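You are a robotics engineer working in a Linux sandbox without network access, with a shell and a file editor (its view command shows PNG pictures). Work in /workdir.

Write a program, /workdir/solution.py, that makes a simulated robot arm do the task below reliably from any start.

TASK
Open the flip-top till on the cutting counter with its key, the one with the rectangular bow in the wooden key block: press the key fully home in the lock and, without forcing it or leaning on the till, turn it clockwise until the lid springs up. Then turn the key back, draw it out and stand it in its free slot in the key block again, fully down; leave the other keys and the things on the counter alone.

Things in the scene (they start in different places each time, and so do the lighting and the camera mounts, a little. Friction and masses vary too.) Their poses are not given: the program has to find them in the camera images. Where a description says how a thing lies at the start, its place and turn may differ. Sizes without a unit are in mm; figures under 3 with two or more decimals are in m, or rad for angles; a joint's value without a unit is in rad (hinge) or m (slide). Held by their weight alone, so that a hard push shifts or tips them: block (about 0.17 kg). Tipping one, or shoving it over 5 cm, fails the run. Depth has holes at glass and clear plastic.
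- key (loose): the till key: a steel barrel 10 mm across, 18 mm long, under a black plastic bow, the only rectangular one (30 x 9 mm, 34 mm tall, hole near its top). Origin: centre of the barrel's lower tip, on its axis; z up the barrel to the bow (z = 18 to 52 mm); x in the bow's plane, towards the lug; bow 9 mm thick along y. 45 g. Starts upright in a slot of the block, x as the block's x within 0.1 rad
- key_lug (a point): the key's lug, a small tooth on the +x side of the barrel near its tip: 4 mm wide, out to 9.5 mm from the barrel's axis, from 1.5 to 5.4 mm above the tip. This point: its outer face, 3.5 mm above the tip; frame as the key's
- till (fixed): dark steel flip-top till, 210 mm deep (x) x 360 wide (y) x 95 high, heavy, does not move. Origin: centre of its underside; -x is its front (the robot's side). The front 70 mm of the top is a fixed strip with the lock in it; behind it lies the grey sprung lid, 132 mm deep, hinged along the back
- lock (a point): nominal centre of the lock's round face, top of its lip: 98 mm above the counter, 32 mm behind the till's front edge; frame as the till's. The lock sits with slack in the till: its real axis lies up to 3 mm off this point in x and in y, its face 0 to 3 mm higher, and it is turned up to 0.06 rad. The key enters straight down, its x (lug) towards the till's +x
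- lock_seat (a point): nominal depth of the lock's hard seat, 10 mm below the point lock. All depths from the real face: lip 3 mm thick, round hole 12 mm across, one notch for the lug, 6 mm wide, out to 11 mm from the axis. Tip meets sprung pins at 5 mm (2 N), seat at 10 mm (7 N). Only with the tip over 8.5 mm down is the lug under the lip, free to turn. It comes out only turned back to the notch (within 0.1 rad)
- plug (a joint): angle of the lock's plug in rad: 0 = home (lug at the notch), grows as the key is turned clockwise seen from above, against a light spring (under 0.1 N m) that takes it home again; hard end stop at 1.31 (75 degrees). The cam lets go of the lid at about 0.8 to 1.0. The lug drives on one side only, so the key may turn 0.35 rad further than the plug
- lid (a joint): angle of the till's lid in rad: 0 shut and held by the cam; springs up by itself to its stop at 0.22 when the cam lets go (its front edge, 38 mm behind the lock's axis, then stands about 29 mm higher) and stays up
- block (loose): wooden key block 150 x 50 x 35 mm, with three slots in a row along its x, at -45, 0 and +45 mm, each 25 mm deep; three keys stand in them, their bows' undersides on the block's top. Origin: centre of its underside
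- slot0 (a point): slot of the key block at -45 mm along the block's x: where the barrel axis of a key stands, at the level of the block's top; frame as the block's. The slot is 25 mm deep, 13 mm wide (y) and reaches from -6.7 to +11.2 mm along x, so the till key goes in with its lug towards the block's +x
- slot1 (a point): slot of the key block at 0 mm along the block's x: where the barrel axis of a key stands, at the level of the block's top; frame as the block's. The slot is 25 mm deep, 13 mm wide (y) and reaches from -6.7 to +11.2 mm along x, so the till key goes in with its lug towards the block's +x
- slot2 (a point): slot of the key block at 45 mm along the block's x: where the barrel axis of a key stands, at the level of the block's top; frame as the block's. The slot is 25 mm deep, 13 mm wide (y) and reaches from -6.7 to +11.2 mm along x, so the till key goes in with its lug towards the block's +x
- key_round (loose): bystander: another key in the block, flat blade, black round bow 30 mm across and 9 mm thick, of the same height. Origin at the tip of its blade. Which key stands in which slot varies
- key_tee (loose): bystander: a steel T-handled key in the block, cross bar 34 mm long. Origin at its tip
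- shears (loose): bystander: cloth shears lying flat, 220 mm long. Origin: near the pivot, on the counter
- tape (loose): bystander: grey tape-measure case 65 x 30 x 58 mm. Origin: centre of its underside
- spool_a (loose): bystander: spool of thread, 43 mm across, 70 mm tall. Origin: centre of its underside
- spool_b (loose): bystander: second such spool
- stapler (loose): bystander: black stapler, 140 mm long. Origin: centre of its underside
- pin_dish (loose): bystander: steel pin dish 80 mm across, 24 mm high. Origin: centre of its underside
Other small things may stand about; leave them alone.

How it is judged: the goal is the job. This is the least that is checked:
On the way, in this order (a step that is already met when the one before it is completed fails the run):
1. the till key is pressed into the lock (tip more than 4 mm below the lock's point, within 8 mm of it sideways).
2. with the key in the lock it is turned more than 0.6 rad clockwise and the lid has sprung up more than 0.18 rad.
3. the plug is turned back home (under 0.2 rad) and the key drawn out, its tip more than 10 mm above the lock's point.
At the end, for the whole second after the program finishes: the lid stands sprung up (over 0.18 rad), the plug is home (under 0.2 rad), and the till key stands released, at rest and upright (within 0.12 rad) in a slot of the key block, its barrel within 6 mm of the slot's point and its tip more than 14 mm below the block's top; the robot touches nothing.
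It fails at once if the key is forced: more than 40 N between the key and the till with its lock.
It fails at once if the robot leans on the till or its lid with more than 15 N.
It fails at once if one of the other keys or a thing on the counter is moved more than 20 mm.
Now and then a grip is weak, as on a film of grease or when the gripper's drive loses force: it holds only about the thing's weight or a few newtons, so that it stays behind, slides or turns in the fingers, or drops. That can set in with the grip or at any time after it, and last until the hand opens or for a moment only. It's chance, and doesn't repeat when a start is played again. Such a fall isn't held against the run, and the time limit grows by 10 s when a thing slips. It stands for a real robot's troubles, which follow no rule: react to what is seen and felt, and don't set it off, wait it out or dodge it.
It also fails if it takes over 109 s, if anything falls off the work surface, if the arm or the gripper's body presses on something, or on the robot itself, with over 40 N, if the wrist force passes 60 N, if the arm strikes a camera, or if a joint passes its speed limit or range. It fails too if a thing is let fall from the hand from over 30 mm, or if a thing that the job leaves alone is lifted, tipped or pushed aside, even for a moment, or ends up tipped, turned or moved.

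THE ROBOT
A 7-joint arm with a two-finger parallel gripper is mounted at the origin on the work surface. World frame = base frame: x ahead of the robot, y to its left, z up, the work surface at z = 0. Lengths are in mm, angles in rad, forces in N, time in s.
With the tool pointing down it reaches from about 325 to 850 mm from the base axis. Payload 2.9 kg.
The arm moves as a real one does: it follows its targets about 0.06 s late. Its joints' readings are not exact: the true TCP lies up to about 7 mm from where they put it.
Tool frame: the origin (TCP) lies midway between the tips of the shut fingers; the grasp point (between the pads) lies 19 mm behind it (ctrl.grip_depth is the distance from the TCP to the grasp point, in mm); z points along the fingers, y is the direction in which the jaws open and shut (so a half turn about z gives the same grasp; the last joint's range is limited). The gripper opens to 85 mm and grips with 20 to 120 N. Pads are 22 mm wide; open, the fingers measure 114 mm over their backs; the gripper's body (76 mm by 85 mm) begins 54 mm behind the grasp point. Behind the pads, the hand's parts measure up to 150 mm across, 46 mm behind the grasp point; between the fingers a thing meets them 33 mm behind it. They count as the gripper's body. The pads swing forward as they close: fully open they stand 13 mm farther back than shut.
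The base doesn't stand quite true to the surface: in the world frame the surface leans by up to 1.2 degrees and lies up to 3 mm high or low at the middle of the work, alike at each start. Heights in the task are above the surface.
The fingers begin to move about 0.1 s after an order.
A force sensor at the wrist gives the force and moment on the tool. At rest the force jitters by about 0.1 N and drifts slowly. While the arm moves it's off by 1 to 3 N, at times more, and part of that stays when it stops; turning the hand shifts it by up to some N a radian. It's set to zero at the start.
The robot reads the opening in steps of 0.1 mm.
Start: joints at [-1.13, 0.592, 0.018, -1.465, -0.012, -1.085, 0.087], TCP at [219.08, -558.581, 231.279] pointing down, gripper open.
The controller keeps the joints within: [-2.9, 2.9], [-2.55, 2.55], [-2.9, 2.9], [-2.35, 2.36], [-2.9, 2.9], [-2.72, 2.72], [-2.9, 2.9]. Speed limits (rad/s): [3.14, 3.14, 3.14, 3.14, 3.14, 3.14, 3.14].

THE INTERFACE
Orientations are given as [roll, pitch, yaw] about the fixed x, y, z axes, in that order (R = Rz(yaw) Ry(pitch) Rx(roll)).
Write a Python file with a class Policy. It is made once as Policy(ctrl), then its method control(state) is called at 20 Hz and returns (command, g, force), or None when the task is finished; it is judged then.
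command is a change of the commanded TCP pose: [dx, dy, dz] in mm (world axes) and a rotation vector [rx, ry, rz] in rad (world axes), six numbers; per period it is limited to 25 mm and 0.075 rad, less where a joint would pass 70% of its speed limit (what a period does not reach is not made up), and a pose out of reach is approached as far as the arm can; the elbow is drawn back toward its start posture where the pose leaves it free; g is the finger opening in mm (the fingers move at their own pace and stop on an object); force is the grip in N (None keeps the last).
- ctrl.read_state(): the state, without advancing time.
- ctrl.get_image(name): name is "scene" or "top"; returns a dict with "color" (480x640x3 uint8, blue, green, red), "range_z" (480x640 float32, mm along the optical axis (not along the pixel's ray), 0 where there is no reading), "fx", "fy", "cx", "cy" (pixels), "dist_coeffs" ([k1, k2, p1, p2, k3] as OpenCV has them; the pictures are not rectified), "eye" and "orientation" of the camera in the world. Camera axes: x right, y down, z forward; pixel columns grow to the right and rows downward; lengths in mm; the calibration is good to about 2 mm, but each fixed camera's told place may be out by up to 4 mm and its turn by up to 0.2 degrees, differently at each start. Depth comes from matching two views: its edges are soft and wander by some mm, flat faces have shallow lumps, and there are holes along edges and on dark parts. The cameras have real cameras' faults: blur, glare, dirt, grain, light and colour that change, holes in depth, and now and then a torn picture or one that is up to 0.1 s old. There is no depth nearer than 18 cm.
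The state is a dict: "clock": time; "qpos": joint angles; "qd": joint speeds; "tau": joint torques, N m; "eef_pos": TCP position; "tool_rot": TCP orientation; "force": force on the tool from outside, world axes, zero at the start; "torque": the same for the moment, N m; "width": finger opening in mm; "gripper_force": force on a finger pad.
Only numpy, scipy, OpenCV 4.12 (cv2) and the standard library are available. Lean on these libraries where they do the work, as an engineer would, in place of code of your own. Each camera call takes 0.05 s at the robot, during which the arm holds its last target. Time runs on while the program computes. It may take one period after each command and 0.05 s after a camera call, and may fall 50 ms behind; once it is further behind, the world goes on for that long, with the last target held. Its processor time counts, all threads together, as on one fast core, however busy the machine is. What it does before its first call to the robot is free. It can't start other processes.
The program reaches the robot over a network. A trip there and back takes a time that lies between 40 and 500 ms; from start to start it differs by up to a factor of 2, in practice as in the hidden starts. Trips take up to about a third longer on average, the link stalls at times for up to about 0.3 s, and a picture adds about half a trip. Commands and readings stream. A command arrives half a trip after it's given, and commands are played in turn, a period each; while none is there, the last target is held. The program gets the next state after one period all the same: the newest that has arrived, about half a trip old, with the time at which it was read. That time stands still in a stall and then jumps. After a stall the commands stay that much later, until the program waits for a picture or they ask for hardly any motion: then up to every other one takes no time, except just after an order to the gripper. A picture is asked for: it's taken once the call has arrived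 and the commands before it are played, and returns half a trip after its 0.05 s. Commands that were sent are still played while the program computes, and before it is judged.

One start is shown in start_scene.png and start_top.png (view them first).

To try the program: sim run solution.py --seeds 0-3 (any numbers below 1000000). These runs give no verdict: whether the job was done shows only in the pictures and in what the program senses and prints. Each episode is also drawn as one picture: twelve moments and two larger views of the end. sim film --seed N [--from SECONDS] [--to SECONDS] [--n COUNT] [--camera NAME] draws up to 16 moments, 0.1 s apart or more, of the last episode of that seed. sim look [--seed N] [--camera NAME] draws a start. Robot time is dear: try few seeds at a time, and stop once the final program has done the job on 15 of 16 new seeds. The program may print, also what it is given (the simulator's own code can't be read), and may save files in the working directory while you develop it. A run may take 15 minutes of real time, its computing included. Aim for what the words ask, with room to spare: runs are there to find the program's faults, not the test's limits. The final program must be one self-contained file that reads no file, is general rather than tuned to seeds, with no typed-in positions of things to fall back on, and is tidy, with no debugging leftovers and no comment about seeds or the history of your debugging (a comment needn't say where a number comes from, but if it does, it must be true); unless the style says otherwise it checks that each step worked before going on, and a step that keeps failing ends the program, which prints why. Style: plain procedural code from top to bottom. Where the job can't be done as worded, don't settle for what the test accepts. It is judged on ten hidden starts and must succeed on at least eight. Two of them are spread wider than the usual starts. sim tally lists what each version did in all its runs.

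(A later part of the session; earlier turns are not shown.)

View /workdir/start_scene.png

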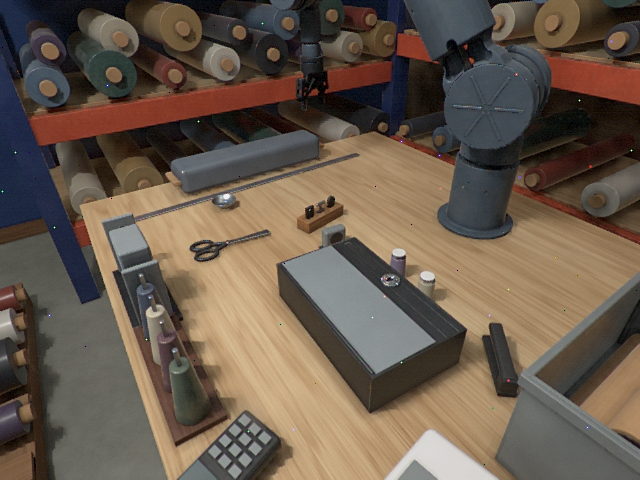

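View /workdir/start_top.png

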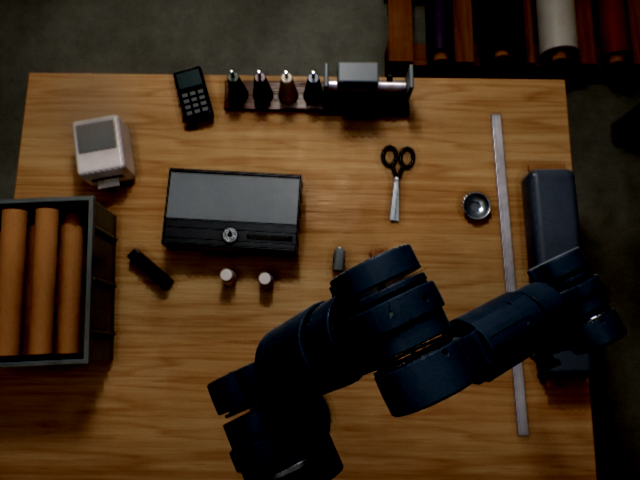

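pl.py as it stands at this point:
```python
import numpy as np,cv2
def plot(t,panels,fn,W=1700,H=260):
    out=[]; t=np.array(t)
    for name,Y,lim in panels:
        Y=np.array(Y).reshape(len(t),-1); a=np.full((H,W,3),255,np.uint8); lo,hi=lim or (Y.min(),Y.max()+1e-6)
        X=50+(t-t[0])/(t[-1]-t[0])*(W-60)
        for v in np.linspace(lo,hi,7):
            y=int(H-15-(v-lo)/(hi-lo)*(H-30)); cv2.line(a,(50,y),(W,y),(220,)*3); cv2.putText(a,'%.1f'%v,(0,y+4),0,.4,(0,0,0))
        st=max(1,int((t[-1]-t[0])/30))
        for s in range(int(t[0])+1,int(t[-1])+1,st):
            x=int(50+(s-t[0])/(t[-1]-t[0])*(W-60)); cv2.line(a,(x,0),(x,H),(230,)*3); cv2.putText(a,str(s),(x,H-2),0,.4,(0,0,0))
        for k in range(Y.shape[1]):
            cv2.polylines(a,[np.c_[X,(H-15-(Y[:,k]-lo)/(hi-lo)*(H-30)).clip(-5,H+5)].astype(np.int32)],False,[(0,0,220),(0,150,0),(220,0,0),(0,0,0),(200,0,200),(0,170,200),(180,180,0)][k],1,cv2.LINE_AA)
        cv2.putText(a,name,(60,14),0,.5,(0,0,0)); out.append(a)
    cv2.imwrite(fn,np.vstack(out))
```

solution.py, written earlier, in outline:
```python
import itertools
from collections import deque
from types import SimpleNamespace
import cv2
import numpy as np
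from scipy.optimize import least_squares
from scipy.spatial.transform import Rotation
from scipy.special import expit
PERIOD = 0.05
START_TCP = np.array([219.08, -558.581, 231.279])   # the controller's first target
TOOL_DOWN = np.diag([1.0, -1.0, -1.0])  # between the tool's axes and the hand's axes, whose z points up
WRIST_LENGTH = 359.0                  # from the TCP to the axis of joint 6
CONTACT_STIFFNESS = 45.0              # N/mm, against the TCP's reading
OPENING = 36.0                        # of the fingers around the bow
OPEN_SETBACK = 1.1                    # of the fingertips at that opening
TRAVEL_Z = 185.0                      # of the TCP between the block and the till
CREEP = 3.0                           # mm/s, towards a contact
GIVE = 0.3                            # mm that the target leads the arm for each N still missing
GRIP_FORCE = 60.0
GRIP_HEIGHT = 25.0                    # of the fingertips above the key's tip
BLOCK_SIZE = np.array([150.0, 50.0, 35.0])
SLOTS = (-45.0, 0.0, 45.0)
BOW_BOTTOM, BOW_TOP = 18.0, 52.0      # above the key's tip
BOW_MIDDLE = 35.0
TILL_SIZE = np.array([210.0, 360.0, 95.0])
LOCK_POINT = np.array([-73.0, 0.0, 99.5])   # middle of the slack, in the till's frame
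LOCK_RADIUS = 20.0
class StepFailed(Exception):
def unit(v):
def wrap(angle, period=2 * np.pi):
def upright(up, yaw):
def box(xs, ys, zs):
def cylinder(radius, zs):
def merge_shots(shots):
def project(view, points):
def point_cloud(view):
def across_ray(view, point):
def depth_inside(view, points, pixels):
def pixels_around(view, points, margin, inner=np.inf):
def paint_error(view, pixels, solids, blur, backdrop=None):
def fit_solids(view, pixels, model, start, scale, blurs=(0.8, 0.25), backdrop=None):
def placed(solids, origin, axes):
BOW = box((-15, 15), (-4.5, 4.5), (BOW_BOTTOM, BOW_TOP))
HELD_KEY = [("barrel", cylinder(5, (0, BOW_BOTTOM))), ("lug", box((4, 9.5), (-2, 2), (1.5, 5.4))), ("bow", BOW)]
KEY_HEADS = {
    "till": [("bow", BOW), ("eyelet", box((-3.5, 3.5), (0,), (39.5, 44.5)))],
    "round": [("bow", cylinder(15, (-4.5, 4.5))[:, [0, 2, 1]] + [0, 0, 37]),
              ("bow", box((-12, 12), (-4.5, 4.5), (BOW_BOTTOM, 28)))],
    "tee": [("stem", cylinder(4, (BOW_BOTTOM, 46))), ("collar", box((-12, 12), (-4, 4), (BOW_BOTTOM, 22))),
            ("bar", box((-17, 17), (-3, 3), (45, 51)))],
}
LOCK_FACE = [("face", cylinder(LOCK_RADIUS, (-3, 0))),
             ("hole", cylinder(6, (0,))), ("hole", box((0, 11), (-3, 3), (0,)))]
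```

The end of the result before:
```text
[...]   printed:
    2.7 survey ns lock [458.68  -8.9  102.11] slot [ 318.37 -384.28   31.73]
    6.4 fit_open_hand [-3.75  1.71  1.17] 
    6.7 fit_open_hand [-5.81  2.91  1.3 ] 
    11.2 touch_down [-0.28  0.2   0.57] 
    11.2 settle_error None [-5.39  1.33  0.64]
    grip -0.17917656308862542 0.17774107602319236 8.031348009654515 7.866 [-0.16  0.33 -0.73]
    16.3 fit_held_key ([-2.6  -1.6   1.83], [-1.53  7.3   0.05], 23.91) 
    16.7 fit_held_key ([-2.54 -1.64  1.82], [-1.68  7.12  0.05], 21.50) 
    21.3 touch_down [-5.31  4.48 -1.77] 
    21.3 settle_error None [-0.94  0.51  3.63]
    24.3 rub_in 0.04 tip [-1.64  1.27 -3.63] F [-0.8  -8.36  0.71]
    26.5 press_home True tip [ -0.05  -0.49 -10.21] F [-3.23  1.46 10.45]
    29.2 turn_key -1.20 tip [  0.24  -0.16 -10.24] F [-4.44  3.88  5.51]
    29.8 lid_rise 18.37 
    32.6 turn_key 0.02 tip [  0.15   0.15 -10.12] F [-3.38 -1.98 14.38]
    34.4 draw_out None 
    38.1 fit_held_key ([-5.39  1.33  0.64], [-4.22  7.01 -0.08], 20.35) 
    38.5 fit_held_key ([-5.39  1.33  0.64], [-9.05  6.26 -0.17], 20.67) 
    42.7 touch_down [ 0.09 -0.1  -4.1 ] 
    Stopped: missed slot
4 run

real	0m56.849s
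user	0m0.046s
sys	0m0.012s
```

```bash
cd /workdir; cat > t.py <<'E'
import os; os.environ['OMP_NUM_THREADS']='1';os.environ['OPENBLAS_NUM_THREADS']='1'
from solution import *
import pickle,sys,time
from pl import plot
np.set_printoptions(suppress=True,precision=2,linewidth=200)
def load(i):
    D=pickle.load(open('d/r%s.pkl'%i,'rb'))
    for v in D['views']: v.color=v.color.astype(np.float32)
    return D
def draw(v,solids,P,r,k=7):
    x,y=np.round(project(v,P)[0]); a=cv2.getRectSubPix(v.color,(2*r[0]+1,2*r[1]+1),(x,y))
    a=cv2.resize((255*(a/255)**.75).clip(0,255).astype(np.uint8),None,fx=k,fy=k,interpolation=0)
    for n,p in solids:
        q=(project(v,p)-[x-r[0],y-r[1]]+.5)*k-.5
        cv2.polylines(a,[cv2.convexHull(np.round(q).astype(np.int32))],True,(0,255,0))
    return a
def trace(i,t0,t1,fn='v2.png'):
    L=[l for l in load(i)['log'] if t0<l[0]['clock']<t1]; t=[l[0]['clock'] for l in L]
    plot(t,[('tip',[l[3] for l in L],(-12,6)),('cmd-read',[l[1]-l[0]['eef_pos'] for l in L],(-6,6)),('F',[l[0]['force']-l[4][:3] for l in L],(-12,24)),('Mz*10,yaw,width/10,gf/100',[(10*(l[0]['torque'][2]-l[4][5]),l[0]['tool_rot'][2],l[0]['width']/10,l[0]['gripper_force']/100) for l in L],(-1.5,1.5))],fn,1500,220)
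if __name__=='__main__': trace(sys.argv[1],*map(float,sys.argv[2:4]),*sys.argv[4:])
E
cat > fits.py <<'E'
from t import *
rows=[]
for i in sys.argv[1:]:
    D=load(i); sc=D['scene']; A=[]; last=None
    for n,t,k,hold,es,el in D['calls']:
        v=D['views'][k-1]
        if n not in('fit_open_hand','fit_held_key') or (last and t-last<1): continue
        last=t
        if n=='fit_open_hand':
            S=hand_solids(v,v.tcp+fit_open_hand(v,sc.backdrop)+[0,0,1.1],v.hand)
        else:
            free=np.linalg.norm(v.tcp-sc.lock.point)<150
            e,h,_=fit_held_key(v,sc.backdrop,el if free else es,hold,bool(free)); S=hand_solids(v,v.tcp+e,v.hand,placed(HELD_KEY,*key_in_hand(h)))
        A+=[draw(v,s,v.tcp+[0,0,5],(20,26),7) for s in([],S)]
    rows.append(np.hstack((A+[A[0]*0]*6)[:6]))
cv2.imwrite('v.png',np.vstack(rows))
E
python3 fits.py 0 1 2 3; python3 t.py 2 19 52;  python3 t.py 0 19 52 v3.png; python3 t.py 1 11 52 v4.png
```

View /workdir/v.png

View /workdir/v2.png

View /workdir/v3.png

View /workdir/v4.png

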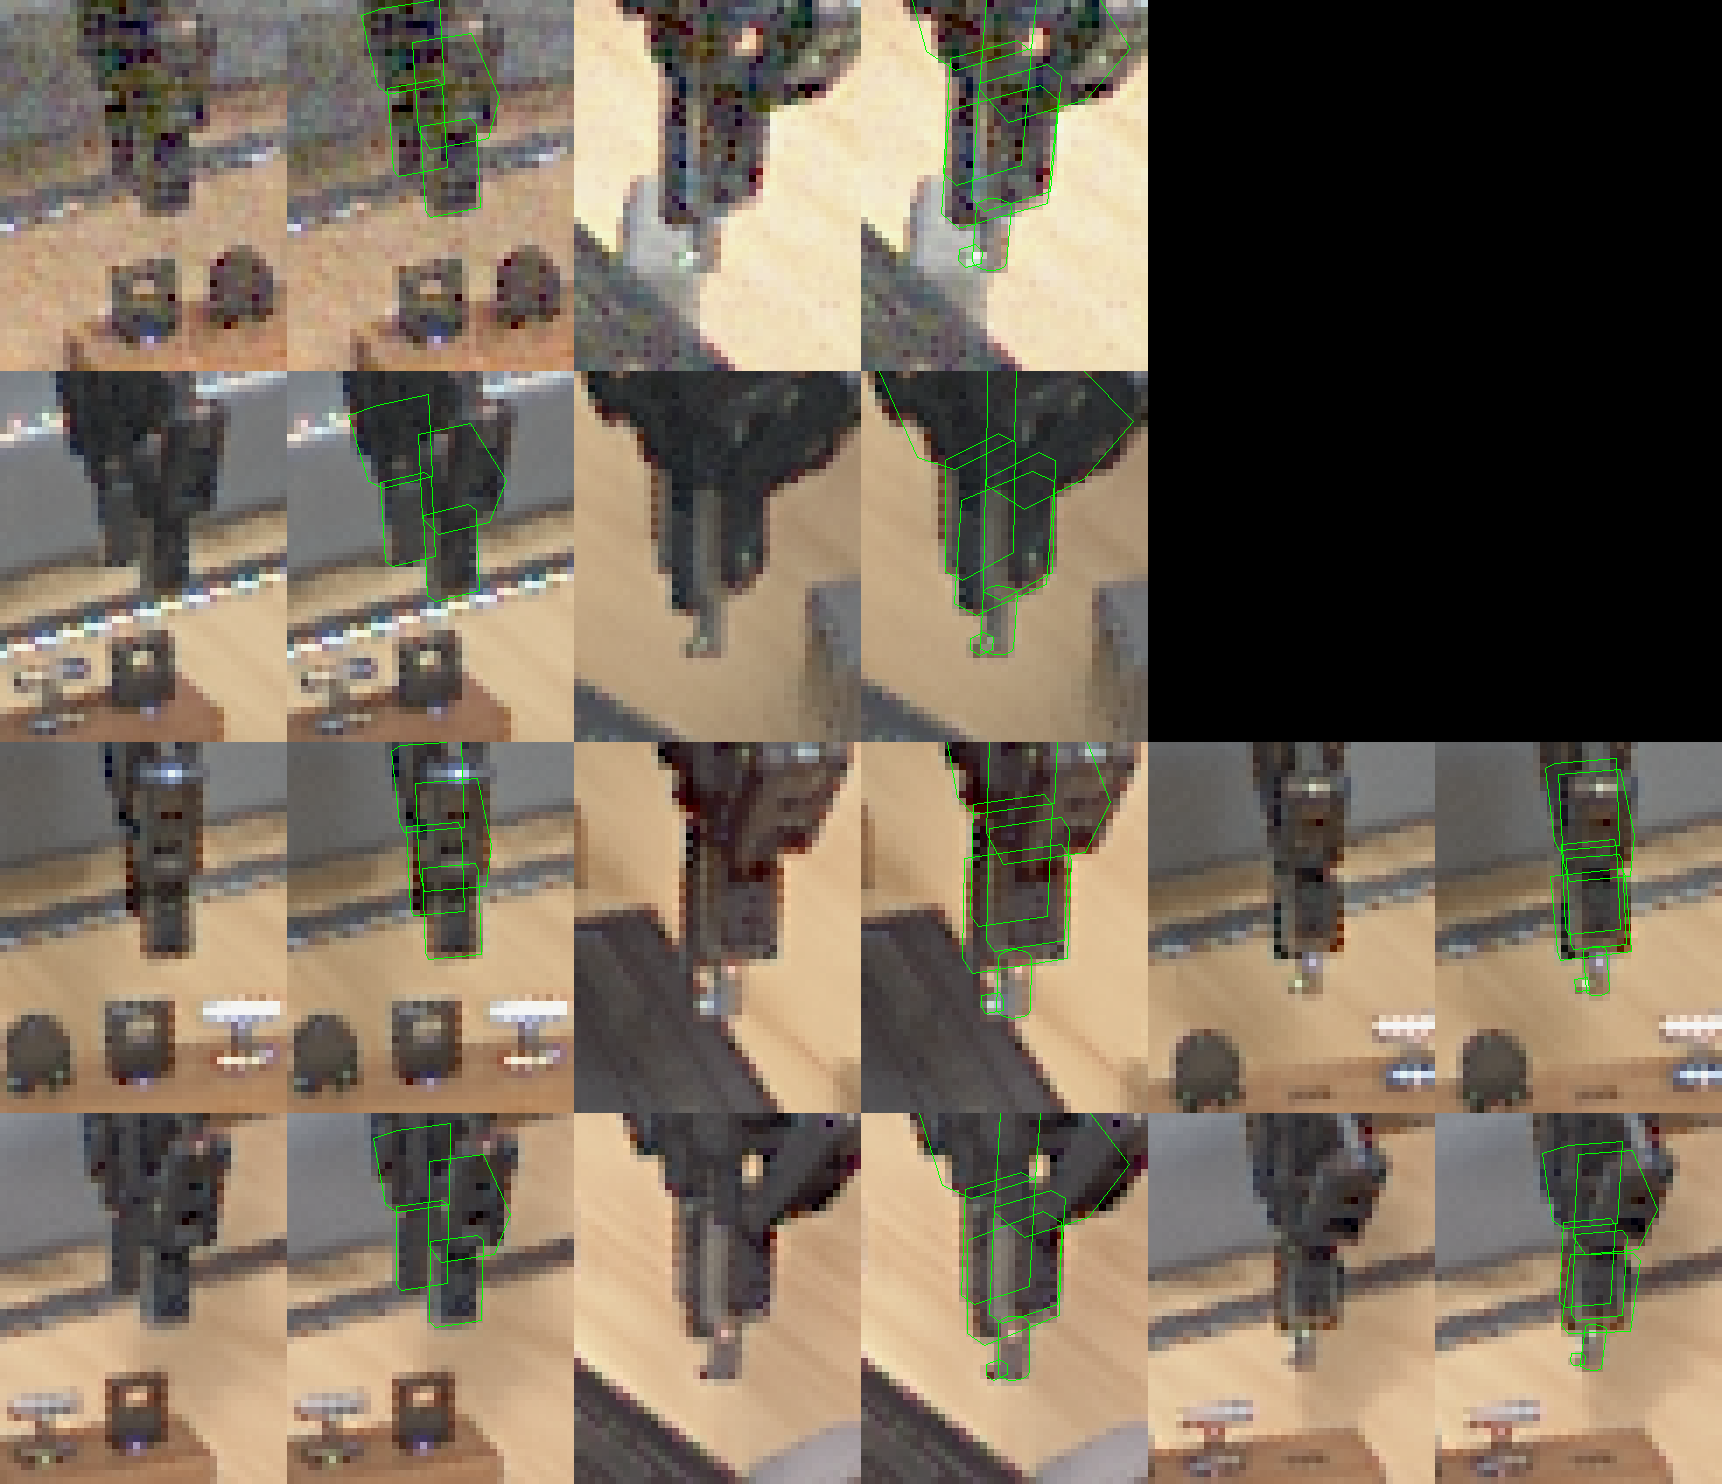

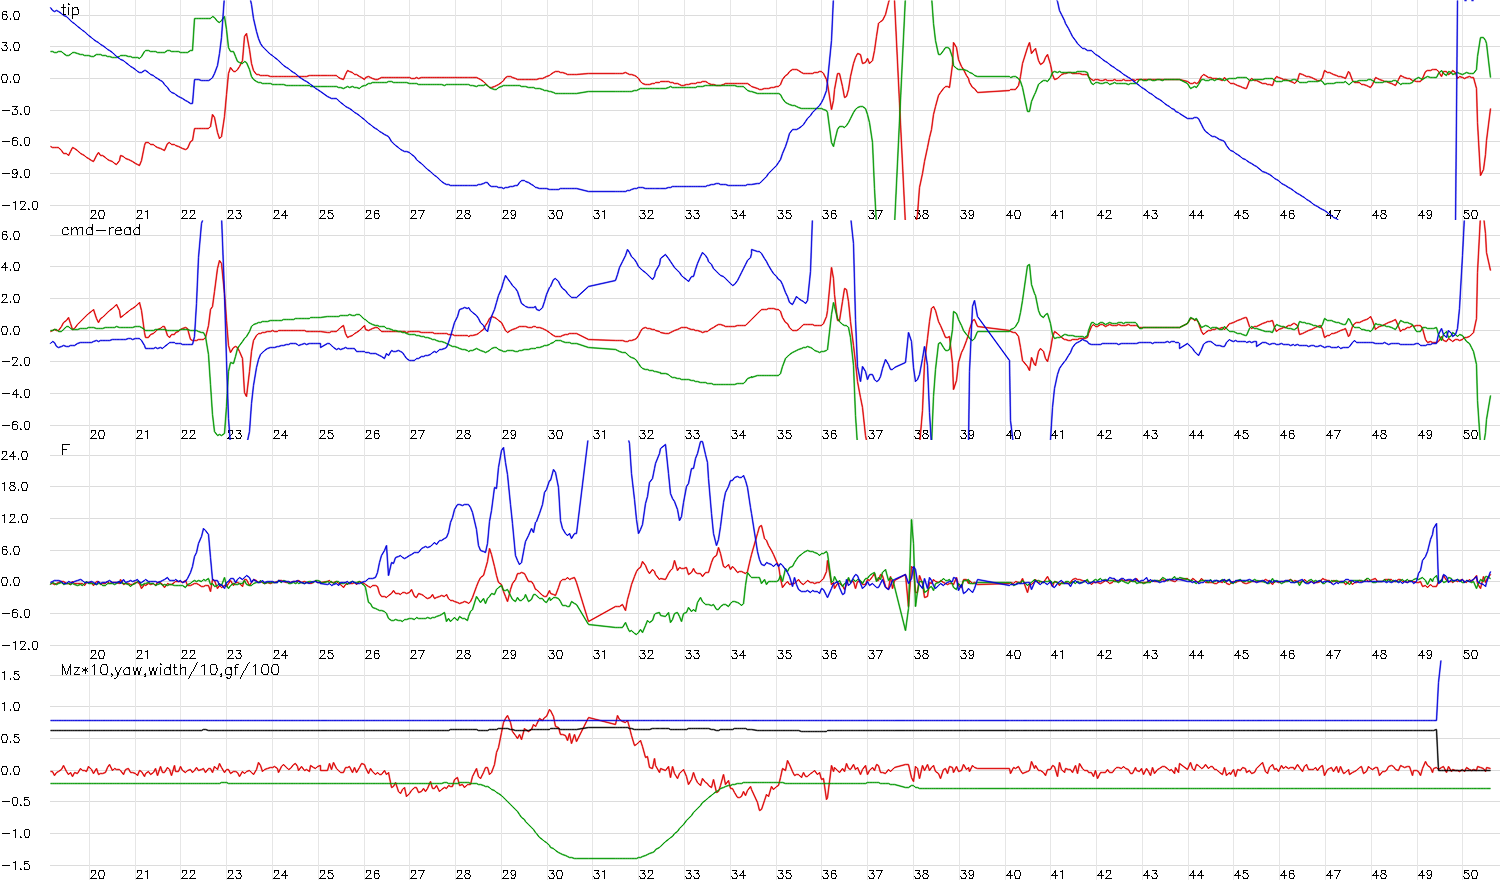

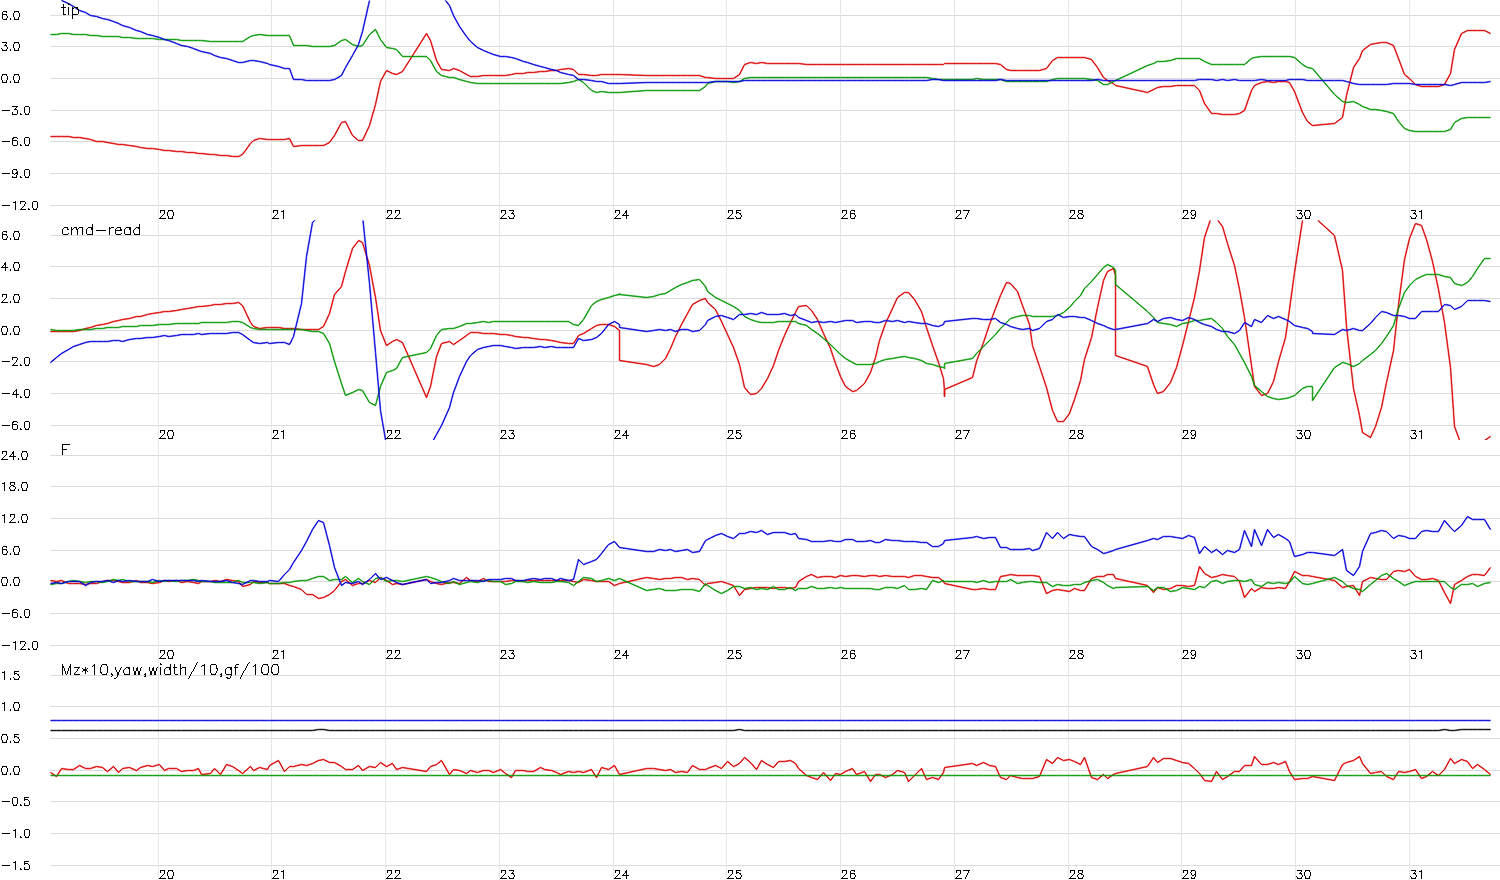

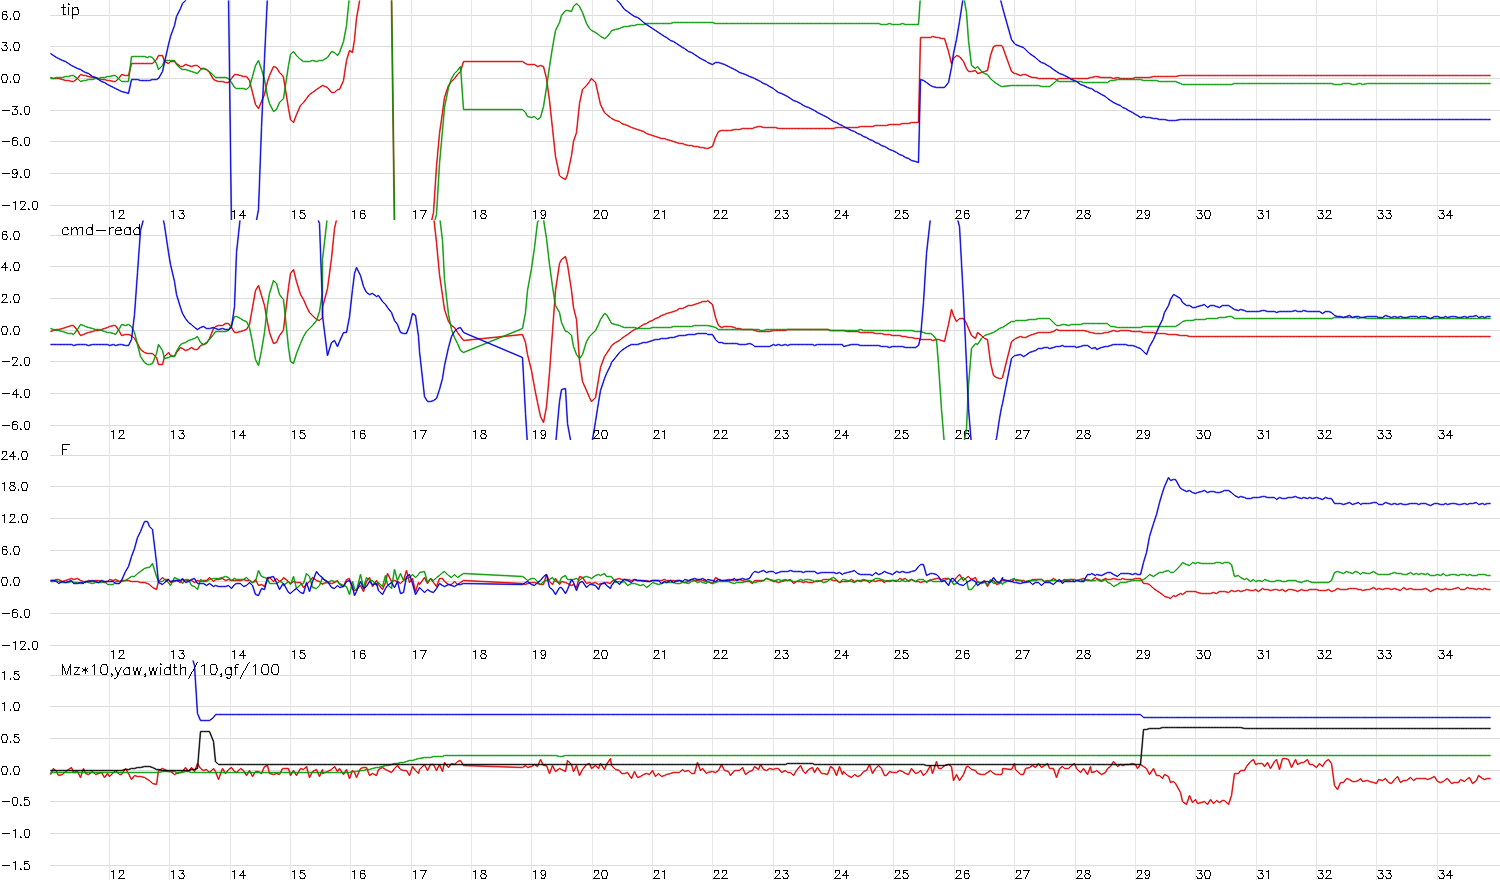

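```bash
cd /workdir; cat > v2.py <<'E'
from t import *
i,t0,t1=sys.argv[1],*map(float,sys.argv[2:4])
L=[l for l in load(i)['log'] if t0<l[0]['clock']<t1]; t=[l[0]['clock'] for l in L]
tau=np.array([l[0]['tau'] for l in L])
plot(t,[('tip',[l[3] for l in L],(-12,6)),('cmd-read',[l[1]-l[0]['eef_pos'] for l in L],(-6,6)),('F',[l[0]['force']-l[4][:3] for l in L],(-12,36)),('qd r g b k m y c',[l[0]['qd']*1000 for l in L],(-60,60)),('tau',tau-tau.mean(0),(-30,30))],sys.argv[4],1500,220)
E
python3 v2.py 2 21 36.5 v2.png;python3 v2.py 3 20 35 v3.png
```

View /workdir/v2.png

View /workdir/v3.png

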